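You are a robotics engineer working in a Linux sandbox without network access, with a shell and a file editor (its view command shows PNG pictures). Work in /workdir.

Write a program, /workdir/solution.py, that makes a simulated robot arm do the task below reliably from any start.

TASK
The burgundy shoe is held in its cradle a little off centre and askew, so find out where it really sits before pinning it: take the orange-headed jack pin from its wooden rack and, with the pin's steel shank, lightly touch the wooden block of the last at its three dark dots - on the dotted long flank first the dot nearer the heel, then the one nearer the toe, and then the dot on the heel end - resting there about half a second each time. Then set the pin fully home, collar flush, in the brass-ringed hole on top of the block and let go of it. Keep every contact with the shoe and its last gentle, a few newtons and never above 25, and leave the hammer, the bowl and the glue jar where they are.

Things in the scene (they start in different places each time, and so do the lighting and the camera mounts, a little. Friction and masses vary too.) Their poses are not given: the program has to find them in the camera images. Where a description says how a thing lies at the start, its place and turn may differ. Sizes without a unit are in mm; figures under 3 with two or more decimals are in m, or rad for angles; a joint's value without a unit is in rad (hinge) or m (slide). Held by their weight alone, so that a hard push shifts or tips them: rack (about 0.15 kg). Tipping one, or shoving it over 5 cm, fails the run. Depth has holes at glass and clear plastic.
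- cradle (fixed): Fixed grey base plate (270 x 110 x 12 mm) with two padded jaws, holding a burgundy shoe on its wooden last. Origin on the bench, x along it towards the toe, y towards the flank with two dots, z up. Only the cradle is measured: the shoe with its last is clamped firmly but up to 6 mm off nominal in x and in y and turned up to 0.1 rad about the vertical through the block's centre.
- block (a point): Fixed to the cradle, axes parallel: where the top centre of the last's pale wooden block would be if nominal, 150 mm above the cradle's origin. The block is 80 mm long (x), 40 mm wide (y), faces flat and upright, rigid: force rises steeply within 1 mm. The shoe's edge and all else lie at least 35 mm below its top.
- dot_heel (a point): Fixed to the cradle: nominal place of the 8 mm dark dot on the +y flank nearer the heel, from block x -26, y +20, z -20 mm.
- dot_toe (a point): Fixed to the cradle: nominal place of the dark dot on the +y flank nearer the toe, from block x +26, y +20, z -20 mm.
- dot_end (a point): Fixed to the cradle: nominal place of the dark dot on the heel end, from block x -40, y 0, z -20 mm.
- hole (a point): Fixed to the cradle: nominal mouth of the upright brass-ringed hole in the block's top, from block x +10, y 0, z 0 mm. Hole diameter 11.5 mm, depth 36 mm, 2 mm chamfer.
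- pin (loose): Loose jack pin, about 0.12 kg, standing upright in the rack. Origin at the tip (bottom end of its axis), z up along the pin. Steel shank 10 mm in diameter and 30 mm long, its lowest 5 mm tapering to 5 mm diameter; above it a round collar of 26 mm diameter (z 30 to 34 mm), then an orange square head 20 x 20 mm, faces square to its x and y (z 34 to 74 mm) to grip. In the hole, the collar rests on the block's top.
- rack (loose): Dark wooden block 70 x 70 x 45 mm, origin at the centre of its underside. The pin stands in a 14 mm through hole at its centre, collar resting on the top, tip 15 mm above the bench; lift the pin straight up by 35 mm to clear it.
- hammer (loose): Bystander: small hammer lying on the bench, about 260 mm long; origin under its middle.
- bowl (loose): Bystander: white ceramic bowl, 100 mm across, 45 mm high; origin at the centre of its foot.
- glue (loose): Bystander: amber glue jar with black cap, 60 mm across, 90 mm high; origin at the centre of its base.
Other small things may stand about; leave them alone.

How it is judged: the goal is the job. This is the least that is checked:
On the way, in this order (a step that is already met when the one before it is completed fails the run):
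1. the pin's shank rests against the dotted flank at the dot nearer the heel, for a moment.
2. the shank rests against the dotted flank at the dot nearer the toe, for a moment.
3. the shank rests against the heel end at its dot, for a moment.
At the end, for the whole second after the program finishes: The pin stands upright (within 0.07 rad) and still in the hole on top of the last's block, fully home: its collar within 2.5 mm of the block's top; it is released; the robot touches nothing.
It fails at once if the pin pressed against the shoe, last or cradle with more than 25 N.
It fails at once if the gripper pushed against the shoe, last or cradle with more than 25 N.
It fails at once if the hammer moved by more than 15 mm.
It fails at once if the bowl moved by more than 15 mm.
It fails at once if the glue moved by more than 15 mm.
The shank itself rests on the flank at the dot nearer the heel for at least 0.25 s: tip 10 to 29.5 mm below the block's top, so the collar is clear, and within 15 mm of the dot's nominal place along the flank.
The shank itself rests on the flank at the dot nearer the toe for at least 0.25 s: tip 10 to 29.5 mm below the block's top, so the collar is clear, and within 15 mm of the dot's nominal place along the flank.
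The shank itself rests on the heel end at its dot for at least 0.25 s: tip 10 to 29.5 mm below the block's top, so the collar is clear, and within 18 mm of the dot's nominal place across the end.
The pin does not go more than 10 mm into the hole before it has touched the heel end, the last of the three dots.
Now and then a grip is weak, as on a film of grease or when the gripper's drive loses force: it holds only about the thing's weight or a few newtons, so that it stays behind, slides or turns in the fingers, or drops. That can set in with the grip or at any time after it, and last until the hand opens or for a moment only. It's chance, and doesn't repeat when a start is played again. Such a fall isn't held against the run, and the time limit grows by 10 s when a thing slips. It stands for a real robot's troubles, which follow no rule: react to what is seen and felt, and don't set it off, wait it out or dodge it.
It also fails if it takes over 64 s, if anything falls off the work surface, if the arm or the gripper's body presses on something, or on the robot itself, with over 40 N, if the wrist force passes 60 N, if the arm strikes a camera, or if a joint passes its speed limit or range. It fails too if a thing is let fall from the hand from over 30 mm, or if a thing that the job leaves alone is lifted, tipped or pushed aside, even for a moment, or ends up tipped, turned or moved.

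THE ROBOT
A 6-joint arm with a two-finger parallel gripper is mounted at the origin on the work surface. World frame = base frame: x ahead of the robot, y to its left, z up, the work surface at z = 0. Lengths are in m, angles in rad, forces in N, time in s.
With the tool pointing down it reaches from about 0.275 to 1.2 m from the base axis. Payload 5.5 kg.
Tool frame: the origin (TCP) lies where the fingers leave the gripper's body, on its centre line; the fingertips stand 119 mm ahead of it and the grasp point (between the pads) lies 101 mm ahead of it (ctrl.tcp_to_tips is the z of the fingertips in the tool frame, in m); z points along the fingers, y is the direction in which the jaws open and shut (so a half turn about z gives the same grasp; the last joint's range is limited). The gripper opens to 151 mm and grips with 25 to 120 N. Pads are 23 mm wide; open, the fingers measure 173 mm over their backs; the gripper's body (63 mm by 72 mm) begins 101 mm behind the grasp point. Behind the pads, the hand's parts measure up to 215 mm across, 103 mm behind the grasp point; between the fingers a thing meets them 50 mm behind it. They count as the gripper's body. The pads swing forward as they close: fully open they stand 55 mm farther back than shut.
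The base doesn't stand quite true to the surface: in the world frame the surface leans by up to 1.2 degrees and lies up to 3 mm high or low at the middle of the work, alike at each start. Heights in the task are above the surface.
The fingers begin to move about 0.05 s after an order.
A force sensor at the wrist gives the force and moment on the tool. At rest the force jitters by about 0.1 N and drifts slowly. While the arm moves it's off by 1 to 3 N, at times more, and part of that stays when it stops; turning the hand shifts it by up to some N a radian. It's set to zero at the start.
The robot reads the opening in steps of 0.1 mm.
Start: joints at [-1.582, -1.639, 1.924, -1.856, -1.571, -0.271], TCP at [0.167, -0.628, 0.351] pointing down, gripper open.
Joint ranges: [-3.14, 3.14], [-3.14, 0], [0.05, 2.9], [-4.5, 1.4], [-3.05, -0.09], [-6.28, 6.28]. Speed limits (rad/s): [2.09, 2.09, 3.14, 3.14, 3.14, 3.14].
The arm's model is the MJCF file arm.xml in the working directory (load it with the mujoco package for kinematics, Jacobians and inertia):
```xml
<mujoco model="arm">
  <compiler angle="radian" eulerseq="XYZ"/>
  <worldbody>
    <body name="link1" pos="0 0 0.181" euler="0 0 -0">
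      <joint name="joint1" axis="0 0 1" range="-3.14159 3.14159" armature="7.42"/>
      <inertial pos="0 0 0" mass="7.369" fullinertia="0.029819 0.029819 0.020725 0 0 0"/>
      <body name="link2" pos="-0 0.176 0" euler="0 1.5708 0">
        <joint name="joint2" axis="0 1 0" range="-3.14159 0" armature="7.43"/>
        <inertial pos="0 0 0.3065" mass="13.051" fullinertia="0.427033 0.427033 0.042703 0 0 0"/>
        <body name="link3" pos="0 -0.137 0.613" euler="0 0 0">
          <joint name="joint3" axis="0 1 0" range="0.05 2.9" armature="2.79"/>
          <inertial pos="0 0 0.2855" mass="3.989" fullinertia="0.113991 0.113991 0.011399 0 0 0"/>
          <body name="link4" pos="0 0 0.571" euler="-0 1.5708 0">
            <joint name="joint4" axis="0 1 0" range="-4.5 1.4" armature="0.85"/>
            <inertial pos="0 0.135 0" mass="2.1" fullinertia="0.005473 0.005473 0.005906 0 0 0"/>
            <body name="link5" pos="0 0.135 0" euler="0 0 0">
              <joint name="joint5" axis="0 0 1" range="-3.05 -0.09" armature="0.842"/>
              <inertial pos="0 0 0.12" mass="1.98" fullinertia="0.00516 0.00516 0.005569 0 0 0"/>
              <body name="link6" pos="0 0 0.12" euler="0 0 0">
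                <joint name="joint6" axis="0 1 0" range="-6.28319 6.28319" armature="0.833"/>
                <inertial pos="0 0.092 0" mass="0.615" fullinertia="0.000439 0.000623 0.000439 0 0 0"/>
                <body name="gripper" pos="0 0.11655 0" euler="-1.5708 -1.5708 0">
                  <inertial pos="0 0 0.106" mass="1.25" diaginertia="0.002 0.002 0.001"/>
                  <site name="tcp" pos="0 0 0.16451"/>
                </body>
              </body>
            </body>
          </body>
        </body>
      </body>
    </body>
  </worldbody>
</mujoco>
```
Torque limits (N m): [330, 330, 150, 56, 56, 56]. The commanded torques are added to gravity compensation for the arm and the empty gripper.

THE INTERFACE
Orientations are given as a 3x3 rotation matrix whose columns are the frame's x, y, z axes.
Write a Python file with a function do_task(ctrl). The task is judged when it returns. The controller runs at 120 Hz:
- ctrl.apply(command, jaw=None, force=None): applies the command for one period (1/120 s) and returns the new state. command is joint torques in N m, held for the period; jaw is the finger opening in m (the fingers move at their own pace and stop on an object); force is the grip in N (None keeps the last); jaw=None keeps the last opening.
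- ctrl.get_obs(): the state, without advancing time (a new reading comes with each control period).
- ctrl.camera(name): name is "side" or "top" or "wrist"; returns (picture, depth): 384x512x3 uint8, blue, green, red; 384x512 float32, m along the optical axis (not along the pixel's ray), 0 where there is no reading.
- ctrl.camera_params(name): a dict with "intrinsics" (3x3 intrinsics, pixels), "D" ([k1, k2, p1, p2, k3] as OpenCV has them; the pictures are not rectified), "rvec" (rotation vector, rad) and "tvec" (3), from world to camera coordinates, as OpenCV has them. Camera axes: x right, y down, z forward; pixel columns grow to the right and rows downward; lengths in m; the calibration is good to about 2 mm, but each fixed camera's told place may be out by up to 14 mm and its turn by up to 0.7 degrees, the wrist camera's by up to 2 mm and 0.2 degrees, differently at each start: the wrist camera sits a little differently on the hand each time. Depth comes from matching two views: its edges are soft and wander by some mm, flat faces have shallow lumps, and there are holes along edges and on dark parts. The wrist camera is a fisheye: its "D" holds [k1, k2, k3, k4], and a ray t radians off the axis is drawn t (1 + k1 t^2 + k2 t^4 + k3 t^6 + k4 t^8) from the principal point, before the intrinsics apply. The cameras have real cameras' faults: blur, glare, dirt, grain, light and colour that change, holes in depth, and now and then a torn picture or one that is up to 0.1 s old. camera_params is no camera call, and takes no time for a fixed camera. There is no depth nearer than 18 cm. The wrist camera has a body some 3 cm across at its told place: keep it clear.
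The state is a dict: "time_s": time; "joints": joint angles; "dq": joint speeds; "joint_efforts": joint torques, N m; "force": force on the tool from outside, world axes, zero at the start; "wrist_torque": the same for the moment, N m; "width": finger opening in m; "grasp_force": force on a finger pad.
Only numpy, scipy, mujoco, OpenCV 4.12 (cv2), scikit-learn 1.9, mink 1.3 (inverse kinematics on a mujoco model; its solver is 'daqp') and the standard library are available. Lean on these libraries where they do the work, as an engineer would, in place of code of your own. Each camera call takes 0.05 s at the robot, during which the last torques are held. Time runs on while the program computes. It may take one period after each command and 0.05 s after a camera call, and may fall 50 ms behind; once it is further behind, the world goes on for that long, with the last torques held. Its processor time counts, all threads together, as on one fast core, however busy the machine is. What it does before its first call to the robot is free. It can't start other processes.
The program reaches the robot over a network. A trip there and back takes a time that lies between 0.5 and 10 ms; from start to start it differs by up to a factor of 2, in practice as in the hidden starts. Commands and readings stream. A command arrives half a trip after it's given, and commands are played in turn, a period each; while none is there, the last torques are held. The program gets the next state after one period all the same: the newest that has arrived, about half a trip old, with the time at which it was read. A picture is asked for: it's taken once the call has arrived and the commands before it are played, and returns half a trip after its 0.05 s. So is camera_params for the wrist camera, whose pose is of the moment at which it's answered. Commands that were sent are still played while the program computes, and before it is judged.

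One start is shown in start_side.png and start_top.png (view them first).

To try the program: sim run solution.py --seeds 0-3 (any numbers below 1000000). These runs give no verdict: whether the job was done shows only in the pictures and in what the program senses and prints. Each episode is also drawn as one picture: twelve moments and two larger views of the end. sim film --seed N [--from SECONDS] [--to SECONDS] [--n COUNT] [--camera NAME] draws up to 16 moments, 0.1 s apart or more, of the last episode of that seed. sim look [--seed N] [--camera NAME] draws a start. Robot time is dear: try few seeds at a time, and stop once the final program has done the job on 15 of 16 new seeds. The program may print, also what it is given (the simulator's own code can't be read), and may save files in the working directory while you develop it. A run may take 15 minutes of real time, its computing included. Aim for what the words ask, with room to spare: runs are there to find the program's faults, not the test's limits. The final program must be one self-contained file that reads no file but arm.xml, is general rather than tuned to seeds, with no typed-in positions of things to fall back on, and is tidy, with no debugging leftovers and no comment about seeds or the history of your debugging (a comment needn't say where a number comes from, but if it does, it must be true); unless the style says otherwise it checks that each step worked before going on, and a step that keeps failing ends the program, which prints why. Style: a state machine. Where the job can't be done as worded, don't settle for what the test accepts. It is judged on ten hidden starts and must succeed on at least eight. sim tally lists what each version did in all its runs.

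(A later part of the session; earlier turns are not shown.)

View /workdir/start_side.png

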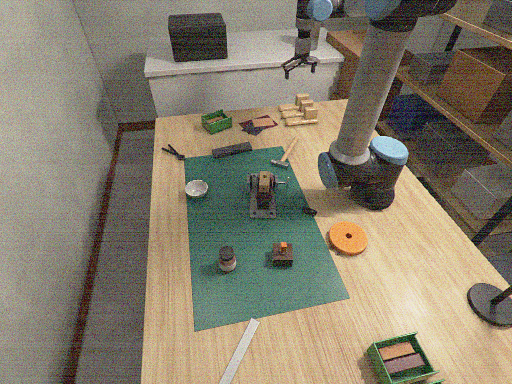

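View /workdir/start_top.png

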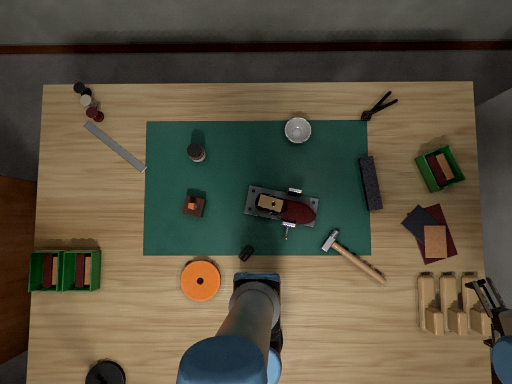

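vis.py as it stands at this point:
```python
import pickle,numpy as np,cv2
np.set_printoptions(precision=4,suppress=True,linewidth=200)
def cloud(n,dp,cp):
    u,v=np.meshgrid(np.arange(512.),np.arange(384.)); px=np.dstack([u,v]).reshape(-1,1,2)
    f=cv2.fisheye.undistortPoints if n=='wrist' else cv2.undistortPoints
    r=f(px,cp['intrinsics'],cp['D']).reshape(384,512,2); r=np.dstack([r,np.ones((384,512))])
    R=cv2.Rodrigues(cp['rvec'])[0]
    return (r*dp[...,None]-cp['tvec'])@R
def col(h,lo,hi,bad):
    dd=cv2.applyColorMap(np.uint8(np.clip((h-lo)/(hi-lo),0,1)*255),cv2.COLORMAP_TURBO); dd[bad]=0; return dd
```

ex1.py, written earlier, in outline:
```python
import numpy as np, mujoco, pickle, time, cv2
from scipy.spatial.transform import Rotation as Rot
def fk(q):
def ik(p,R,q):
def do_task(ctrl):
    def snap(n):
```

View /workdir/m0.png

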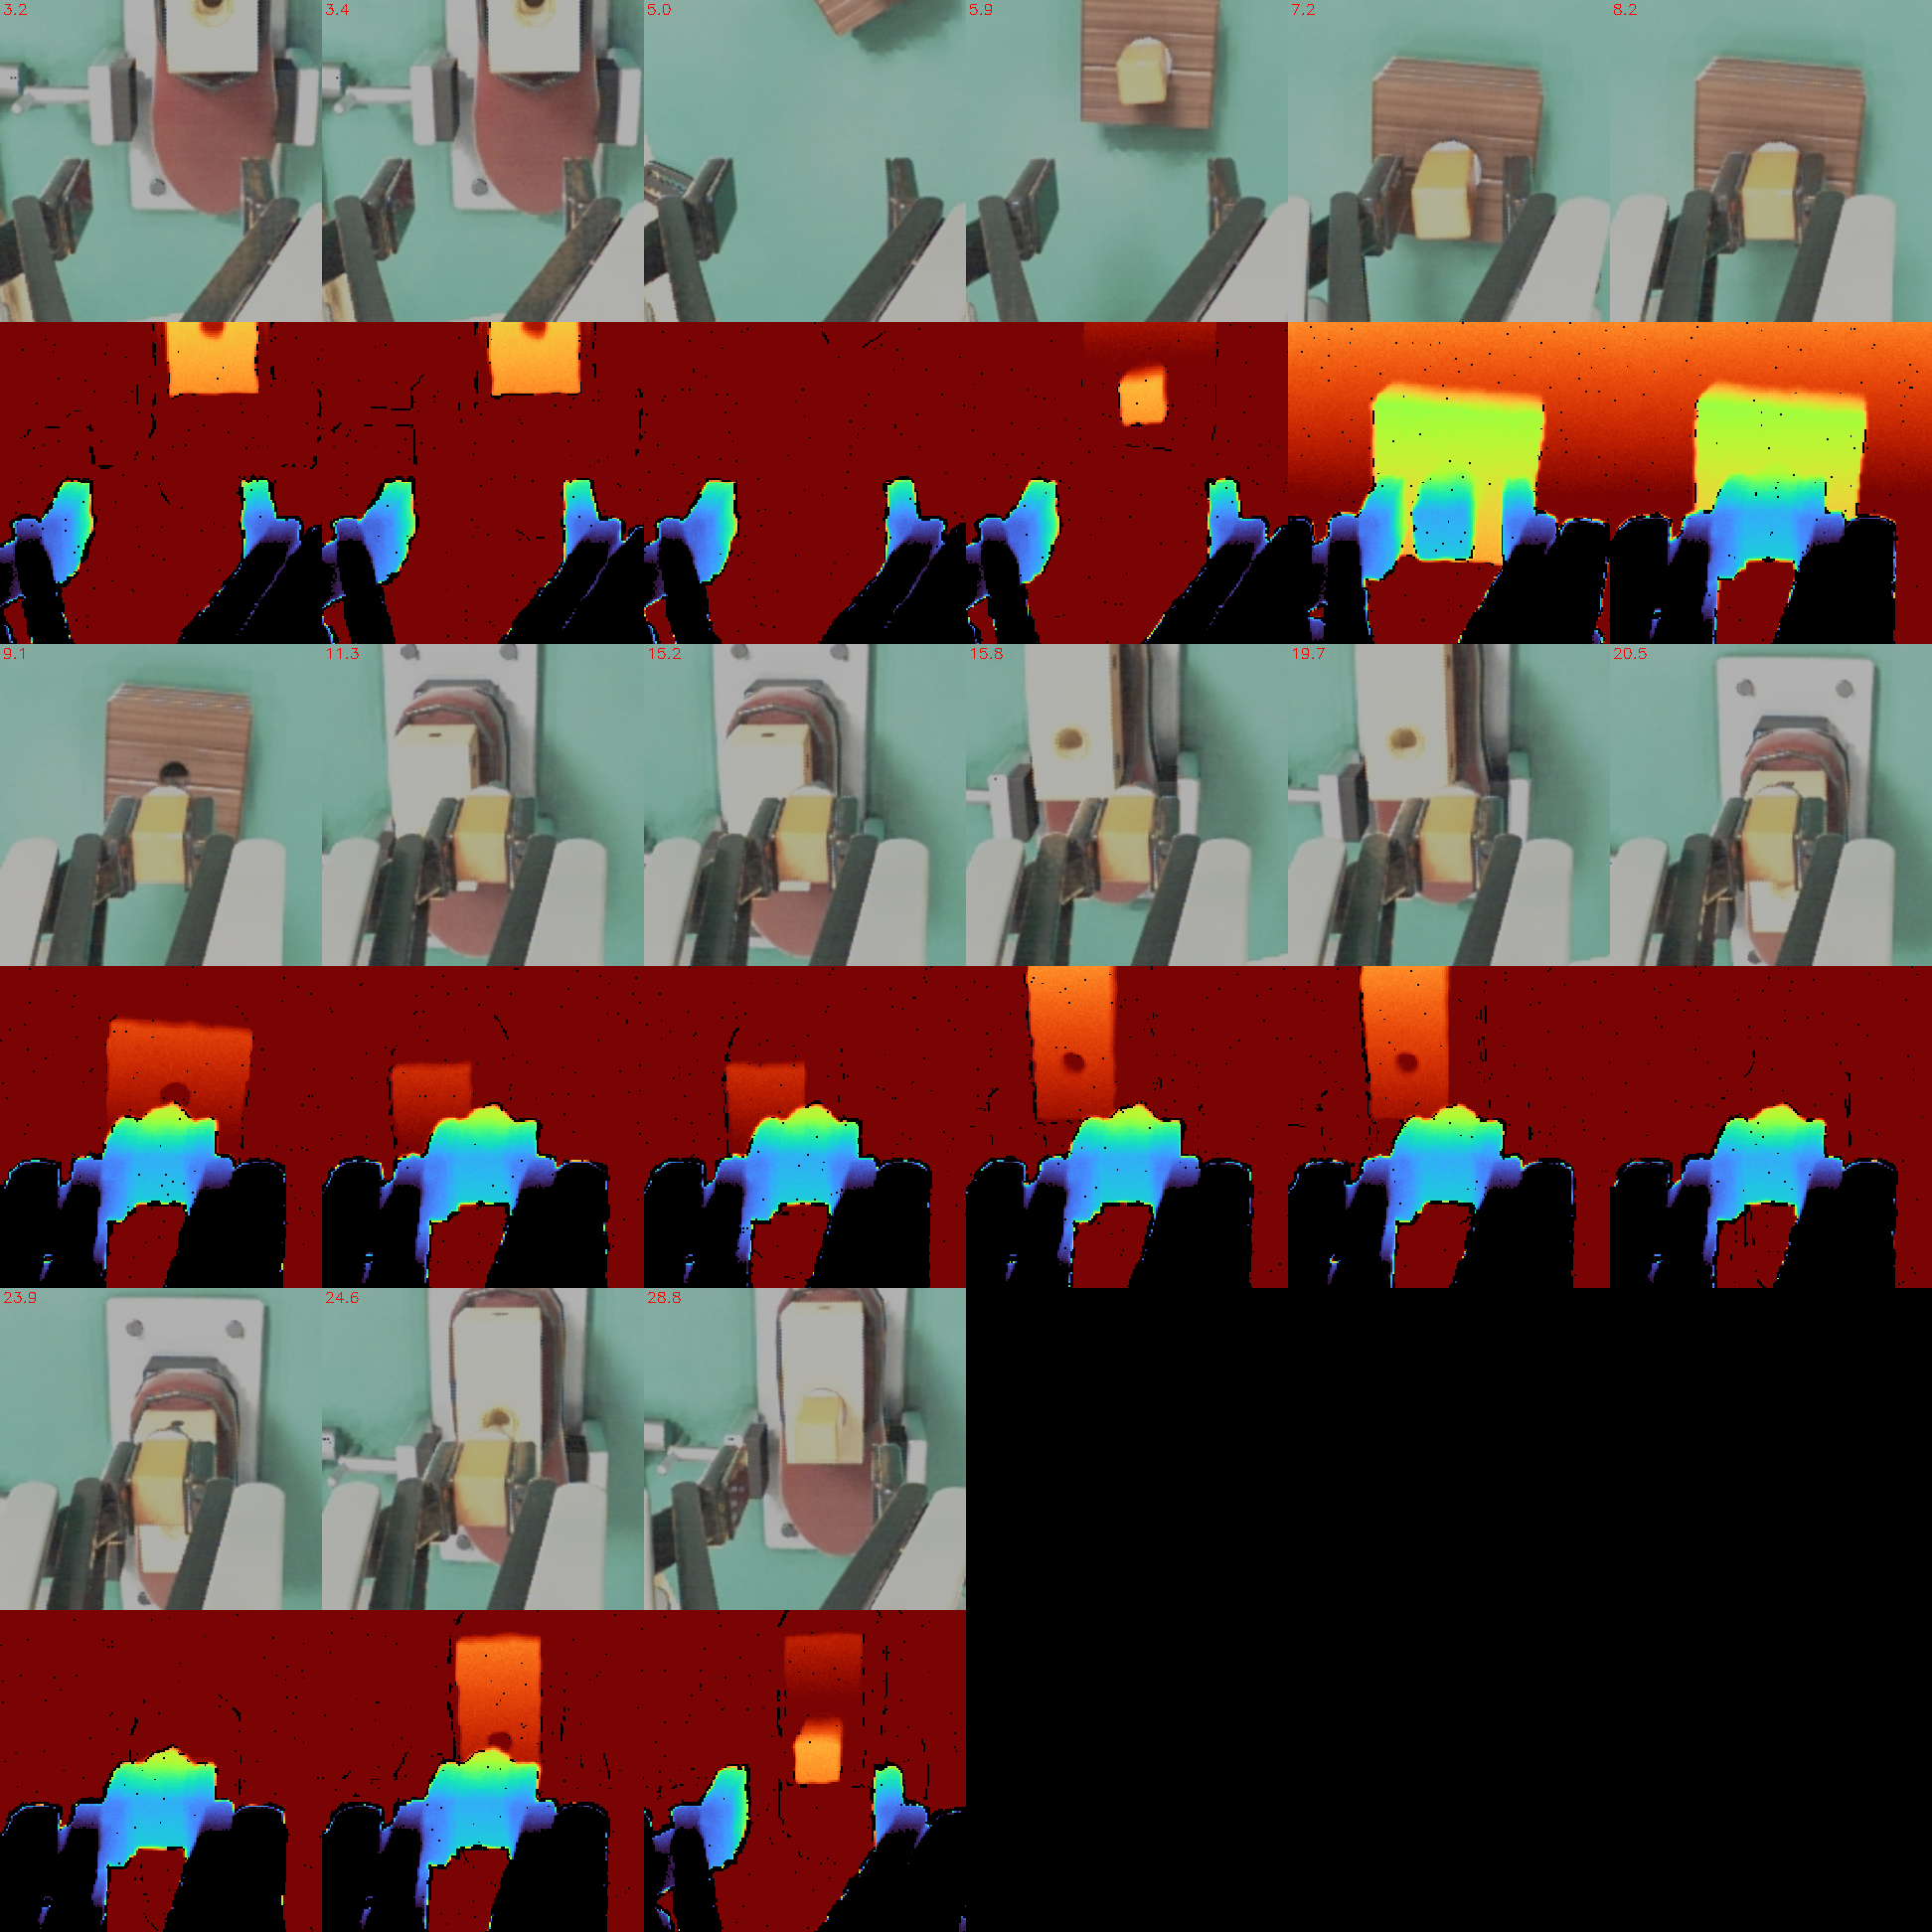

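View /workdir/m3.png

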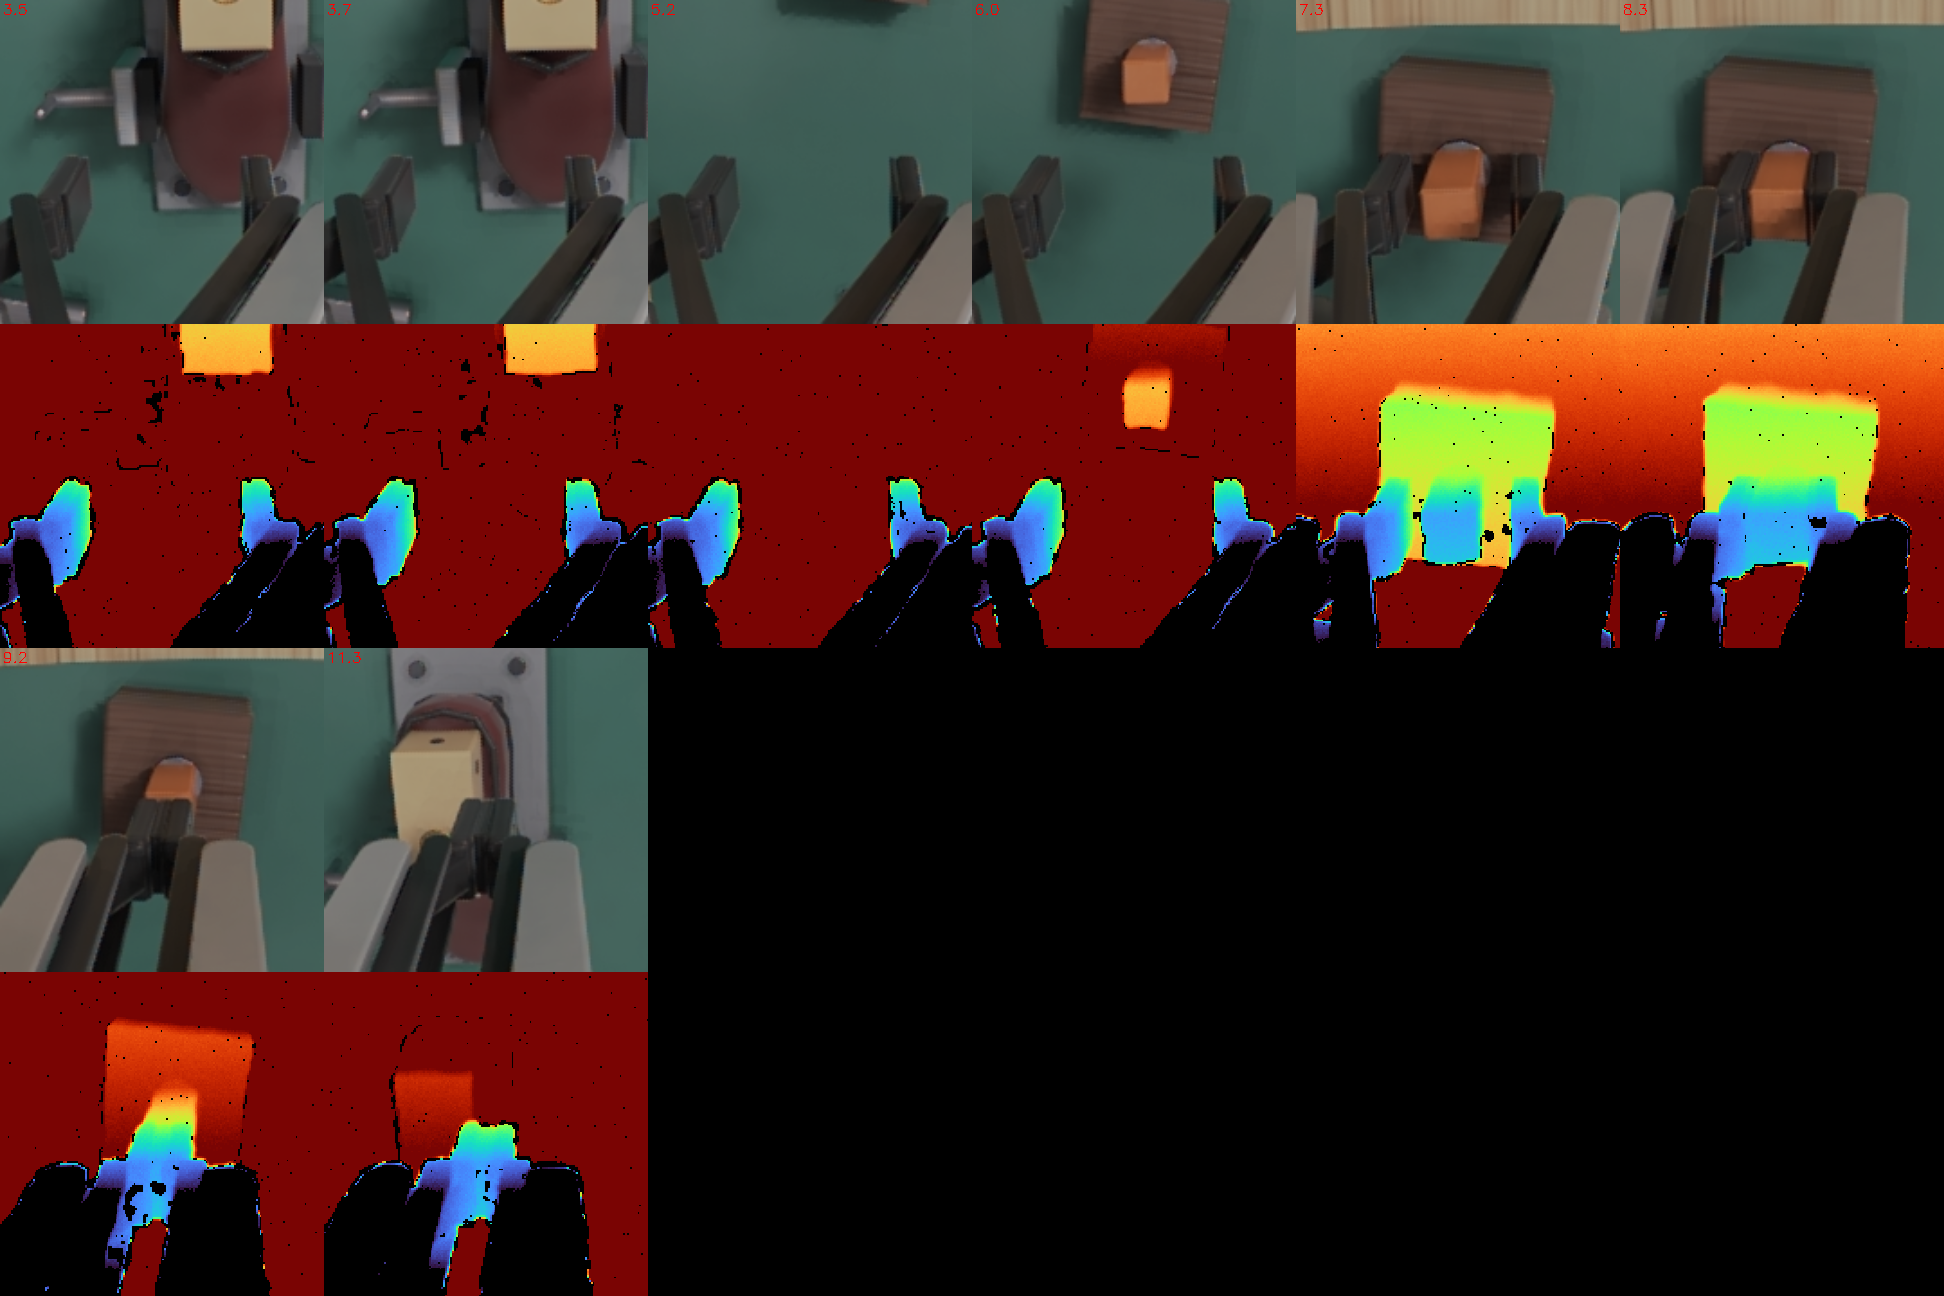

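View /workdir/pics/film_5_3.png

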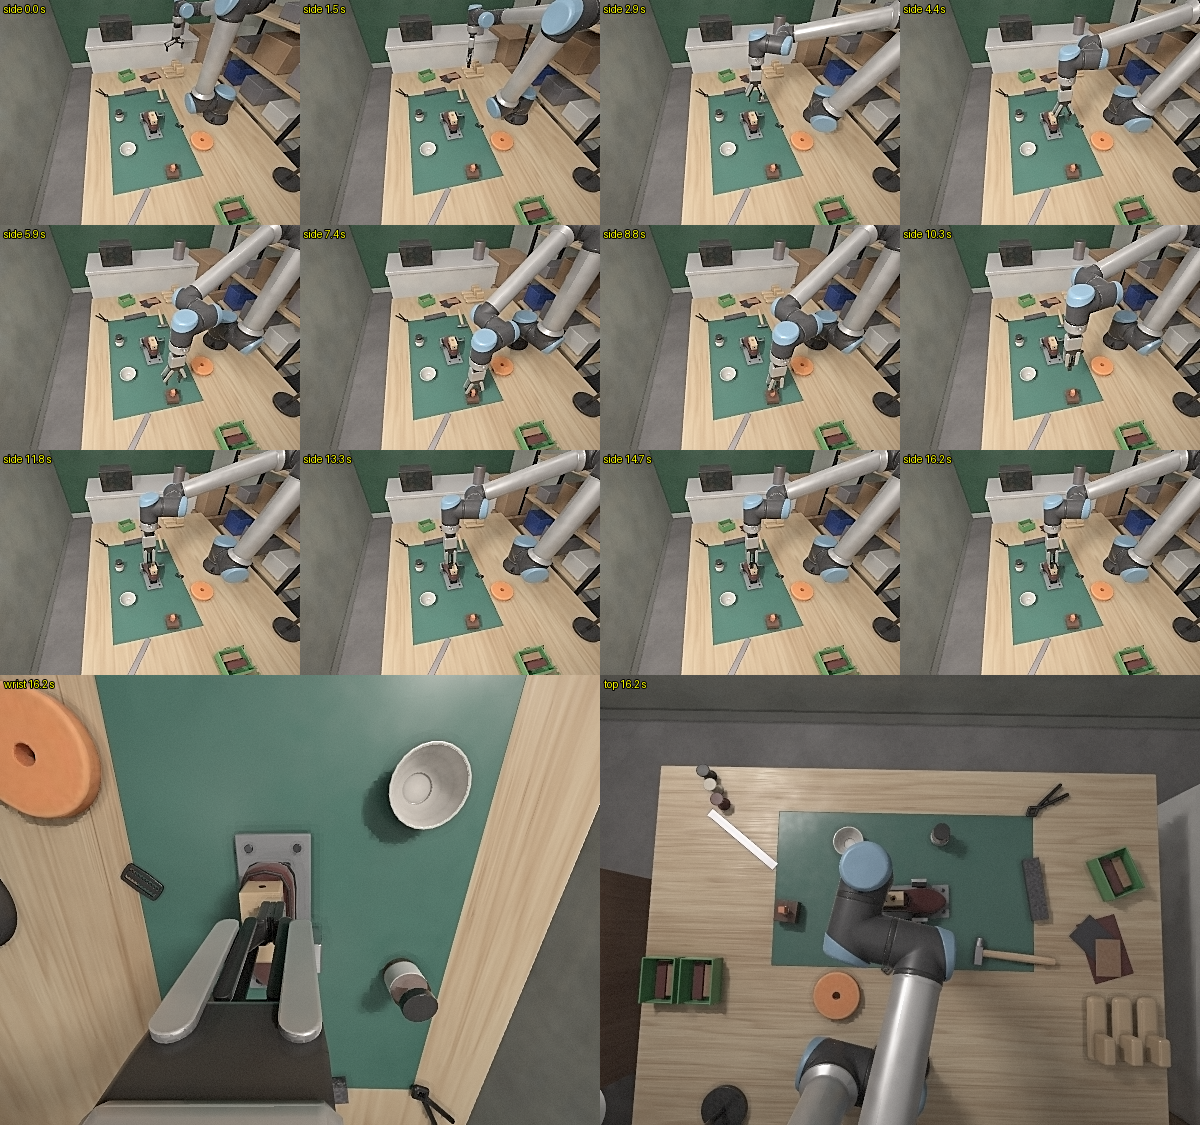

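```bash
cd /workdir; python - <<'E'
from vis import *
from ex1 import fk
T=[]
for s in (0,1,2):
  o=pickle.load(open(f'd/s{s}.pkl','rb')); W=[p for p in o['pics'] if p[0]=='wrist']
  row=[]
  for i in (5,6,8,12):
    n,im,dp,cp,ob=W[i]; p,R,_=fk(ob['joints']); P=(cloud(n,dp,cp)-p)@R
    g=cv2.morphologyEx(dp,cv2.MORPH_GRADIENT,np.ones((3,3)))
    I=np.full((600,400,3),255,'u1'); f=lambda x,z:(int(200+x*6000),int((z-.07)*6000))
    for (a,b,c) in((.01,.0817,.1217),(.013,.1217,.1257),(.005,.1257,.1557)): cv2.rectangle(I,f(-a,b),f(a,c),(0,200,0))
    k=(dp>0)&(abs(P[...,1])<.005)&(P[...,2]<.17)
    for q,gg in zip(P[k],g[k]): cv2.circle(I,f(q[0],q[2]),1,(0,0,255) if gg>.006 else (0,0,0),-1)
    row.append(I)
  T.append(np.hstack(row))
  if s==1:
    for ob,t,j in o['log'][::6]:
      if 12.3<ob['time_s']<15 or 24.5<ob['time_s']<25.7: print(round(ob['time_s'],2),(fk(ob['joints'])[0]*1e3).round(2),ob['force'].round(1))
cv2.imwrite('m.png',np.vstack(T))
n,im,dp,cp,ob=o['pics'][1]; print(-cv2.Rodrigues(cp['rvec'])[0].T@cp['tvec'])
n,im,dp,cp,ob=o['pics'][0]; print(-cv2.Rodrigues(cp['rvec'])[0].T@cp['tvec'])
E
```

View /workdir/m.png

```text
12.32 [450.14  84.59 284.96] [-1.1  1.8 -0.9]
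12.38 [449.8   84.5  284.95] [-1.1  1.6 -0.8]
12.43 [449.45  84.42 284.92] [-1.3  1.7 -1. ]
12.47 [449.13  84.32 284.93] [-1.3  1.7 -0.7]
12.53 [448.8   84.2  284.93] [-1.3  1.7 -0.7]
12.57 [448.47  84.08 284.95] [-1.2  1.8 -0.7]
12.62 [448.14  83.99 284.96] [-1.2  1.8 -0.8]
12.68 [447.79  83.9  284.96] [-1.3  2.  -0.5]
12.72 [447.59  83.83 285.02] [ 0.   2.2 -1.2]
12.78 [447.54  83.82 285.1 ] [-0.1  2.1 -1.3]
12.82 [447.45  83.79 285.18] [ 0.3  2.5 -1.2]
12.88 [447.4   83.76 285.21] [ 0.7  2.4 -1.3]
12.93 [447.36  83.75 285.22] [ 0.7  2.4 -1.4]
12.97 [447.33  83.73 285.27] [ 1.   2.4 -1.4]
13.03 [447.29  83.73 285.29] [ 1.1  2.4 -1.5]
13.07 [447.27  83.72 285.32] [ 1.1  2.6 -1.4]
13.12 [447.24  83.72 285.35] [ 1.3  2.6 -1.5]
13.18 [447.22  83.71 285.37] [ 1.3  2.6 -1.5]
13.22 [447.2   83.71 285.38] [ 1.4  2.5 -1.7]
13.28 [447.19  83.7  285.39] [ 1.3  2.5 -1.5]
13.32 [447.18  83.7  285.4 ] [ 1.5  2.7 -1.6]
13.38 [447.16  83.69 285.41] [ 1.6  2.7 -1.5]
13.43 [447.16  83.68 285.41] [ 1.6  2.5 -1.5]
13.47 [447.33  83.74 285.38] [-1.7  1.8 -0.7]
13.53 [448.23  84.02 285.19] [-1.8  1.6 -1.3]
13.57 [449.74  84.47 285.01] [-0.9  1.7 -1.1]
13.62 [450.87  84.82 284.93] [-0.3  1.9 -1.1]
13.68 [451.06  84.88 284.92] [-1.2  1.7 -1. ]
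13.72 [451.    84.87 285.2 ] [-1.4  1.7 -2.7]
13.78 [451.03  84.87 287.31] [-1.1  1.6 -3. ]
13.82 [451.11  84.85 291.85] [-0.7  1.7 -3.3]
13.88 [451.21  84.82 298.37] [-0.8  1.6 -1.7]
13.93 [451.32  84.8  305.83] [-1.3  1.9 -0.8]
13.97 [451.44  84.75 312.96] [-1.2  1.9  0.3]
14.03 [451.53  84.72 318.54] [-1.4  1.5  0.4]
14.07 [451.55  84.72 321.8 ] [-1.2  1.8  0.7]
14.12 [451.52  84.72 322.83] [-1.1  1.9 -0. ]
14.18 [451.46  84.72 322.77] [-1.2  1.8 -1.2]
14.22 [451.45  84.72 322.82] [-1.2  1.8 -1. ]
14.28 [451.43  84.72 322.86] [-1.3  1.9 -1.1]
14.38 [451.65  84.27 322.98] [-2.3  4.  -0.8]
14.43 [452.87  81.15 322.94] [-2.3  4.6 -1.2]
14.47 [455.4   74.62 322.86] [-2.6  4.8 -1.2]
14.53 [458.93  65.48 322.76] [-2.   3.2 -1. ]
14.57 [462.86  55.38 322.67] [-1.4  1.8 -1. ]
14.62 [466.4   46.27 322.61] [-0.2  0.1 -0.8]
14.68 [468.88  39.8  322.53] [ 0.1 -0.7 -1.1]
14.72 [470.07  36.69 322.51] [-0.4 -0.5 -0.9]
14.78 [470.25  36.23 322.54] [-1.   1.5 -1.1]
14.82 [470.25  36.24 322.54] [-1.2  1.8 -1. ]
14.88 [470.27  36.18 322.53] [-1.2  1.9 -0.9]
14.97 [470.35  36.   322.54] [-1.1  1.5 -0.6]
24.53 [433.84  42.36 303.68] [-1.1  1.9 -1. ]
24.58 [433.85  42.37 302.95] [-1.2  1.9 -1. ]
24.63 [433.84  42.37 302.18] [-1.3  1.8 -1.1]
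24.68 [433.82  42.37 301.43] [-1.1  1.9 -0.8]
24.73 [433.81  42.38 300.66] [-1.   2.  -0.9]
24.78 [433.79  42.38 299.89] [-1.2  2.  -1.1]
24.83 [433.77  42.4  299.13] [-1.3  1.9 -1.1]
24.88 [433.76  42.39 298.38] [-1.2  1.6 -1.1]
24.93 [433.77  42.38 297.66] [-1.2  1.8 -0.9]
24.98 [433.76  42.39 296.92] [-1.1  1.7 -1.1]
25.03 [433.76  42.4  296.18] [-1.   1.7 -0.9]
25.08 [433.76  42.4  295.43] [-1.   1.9 -0.8]
25.13 [433.74  42.41 294.67] [-1.   2.  -0.8]
25.18 [433.74  42.42 293.94] [-1.1  1.9 -0.9]
25.23 [433.73  42.43 293.18] [-1.2  1.7 -0.7]
25.28 [433.71  42.45 292.4 ] [-1.1  1.9 -0.9]
25.33 [433.72  42.43 291.68] [-1.2  1.9 -0.8]
25.38 [433.7   42.44 290.9 ] [-1.3  2.  -1.1]
25.43 [433.7   42.44 290.17] [-1.3  1.7 -0.7]
25.48 [433.69  42.44 289.42] [-1.2  1.7 -0.9]
25.53 [433.67  42.45 288.67] [-1.2  1.7 -1.2]
25.58 [433.67  42.43 287.93] [-1.1  1.8 -0.9]
25.63 [433.68  42.44 287.19] [-1.2  1.6 -0.8]
25.68 [433.67  42.45 286.44] [-1.   1.7 -0.9]
[0.7322 0.7744 0.9614]
[0.4173 0.0046 1.2786]
```

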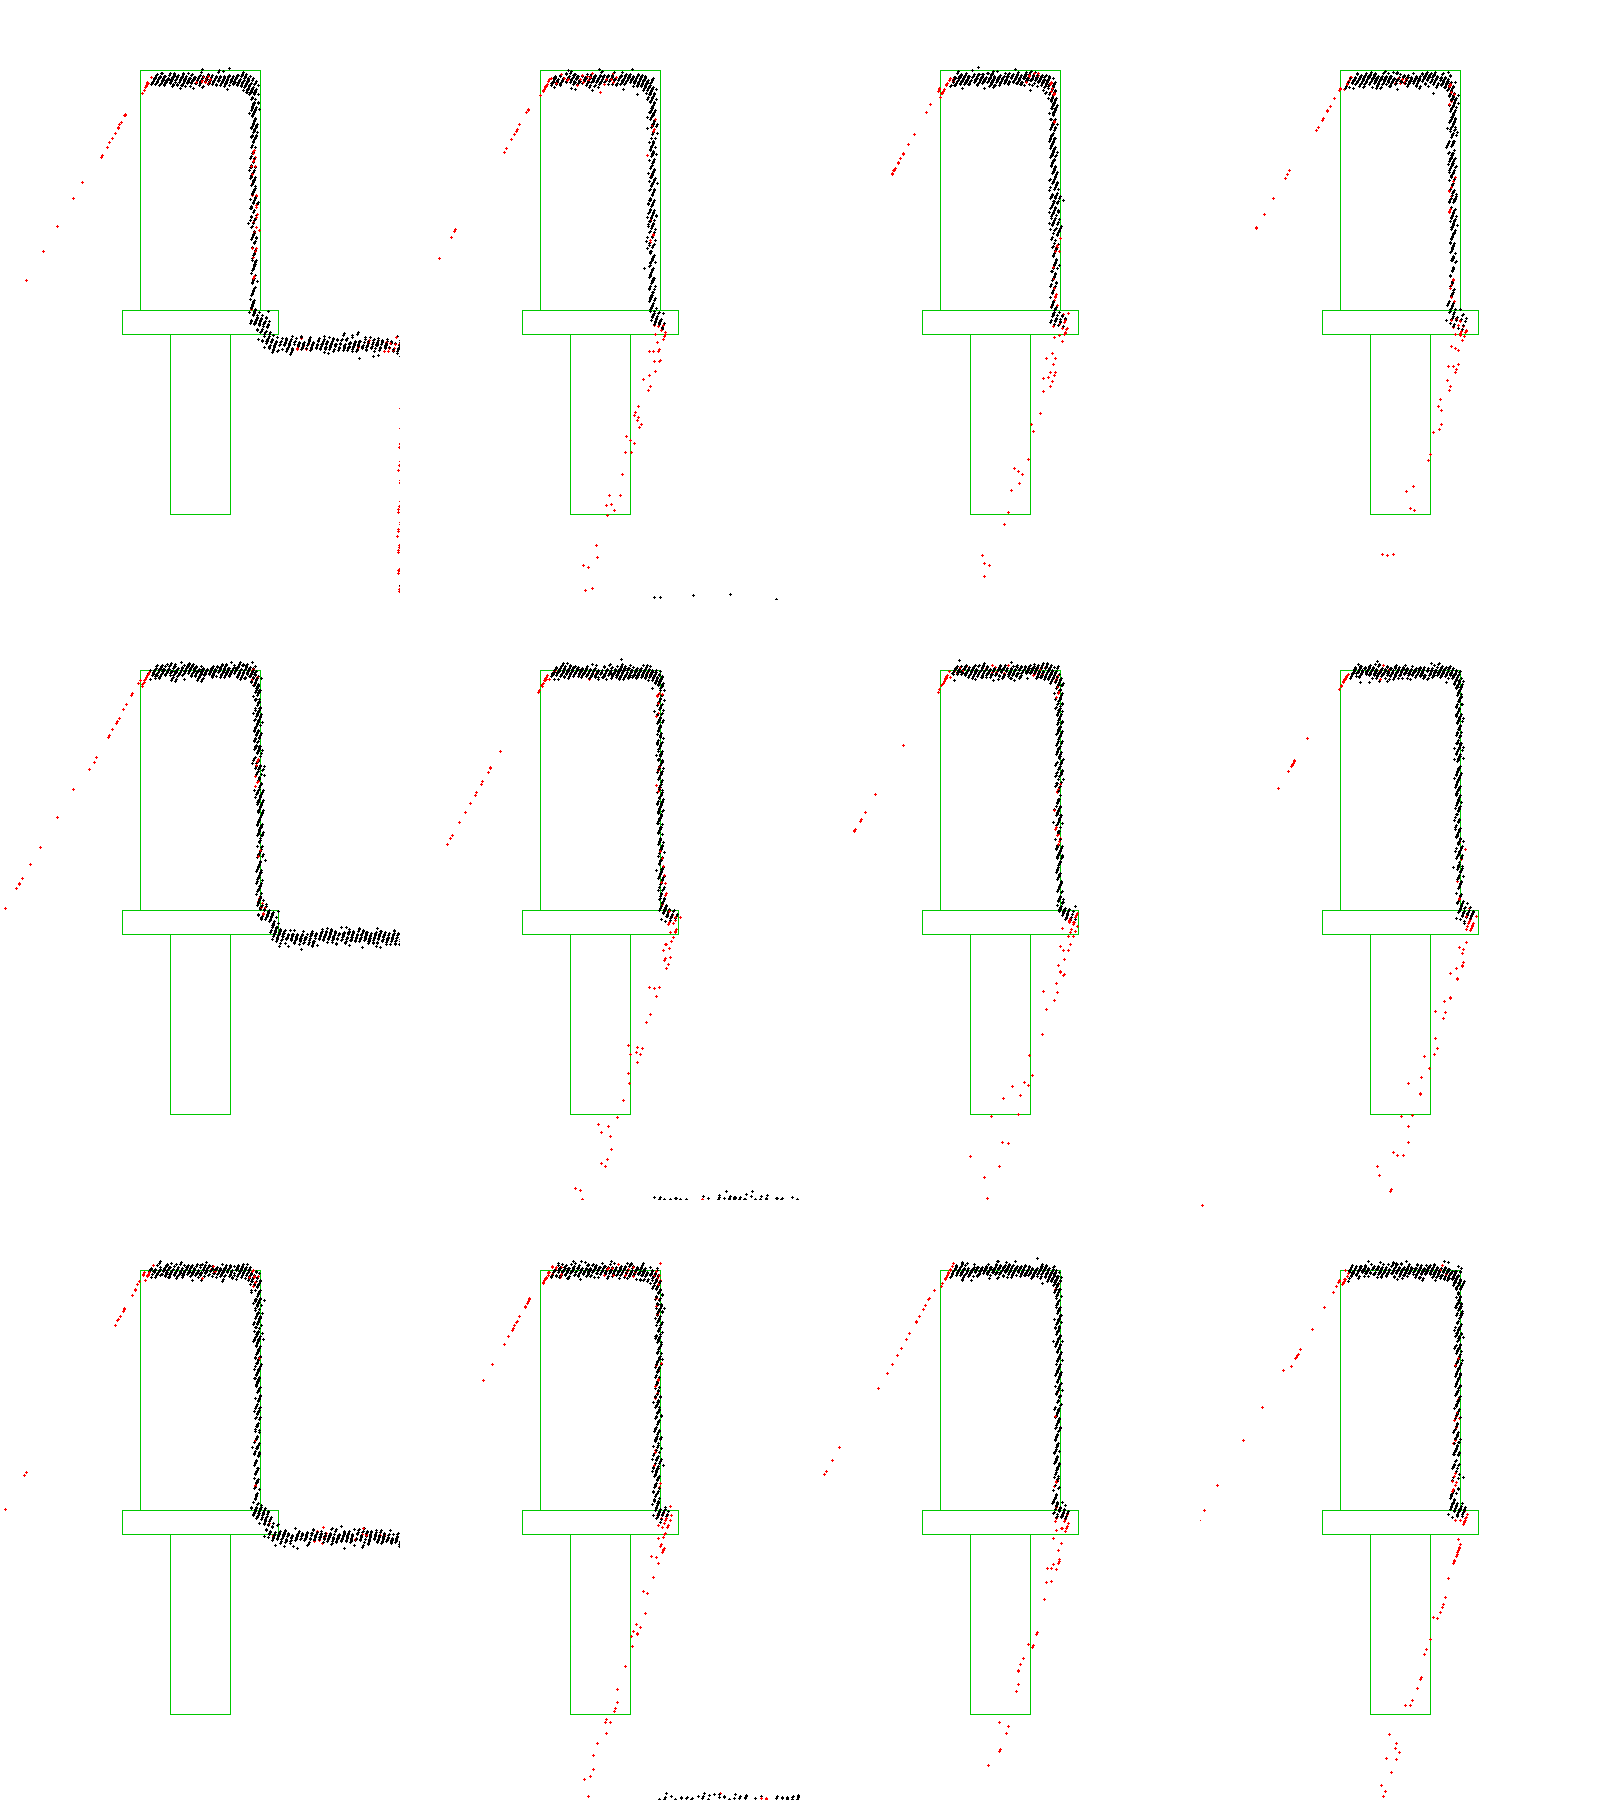

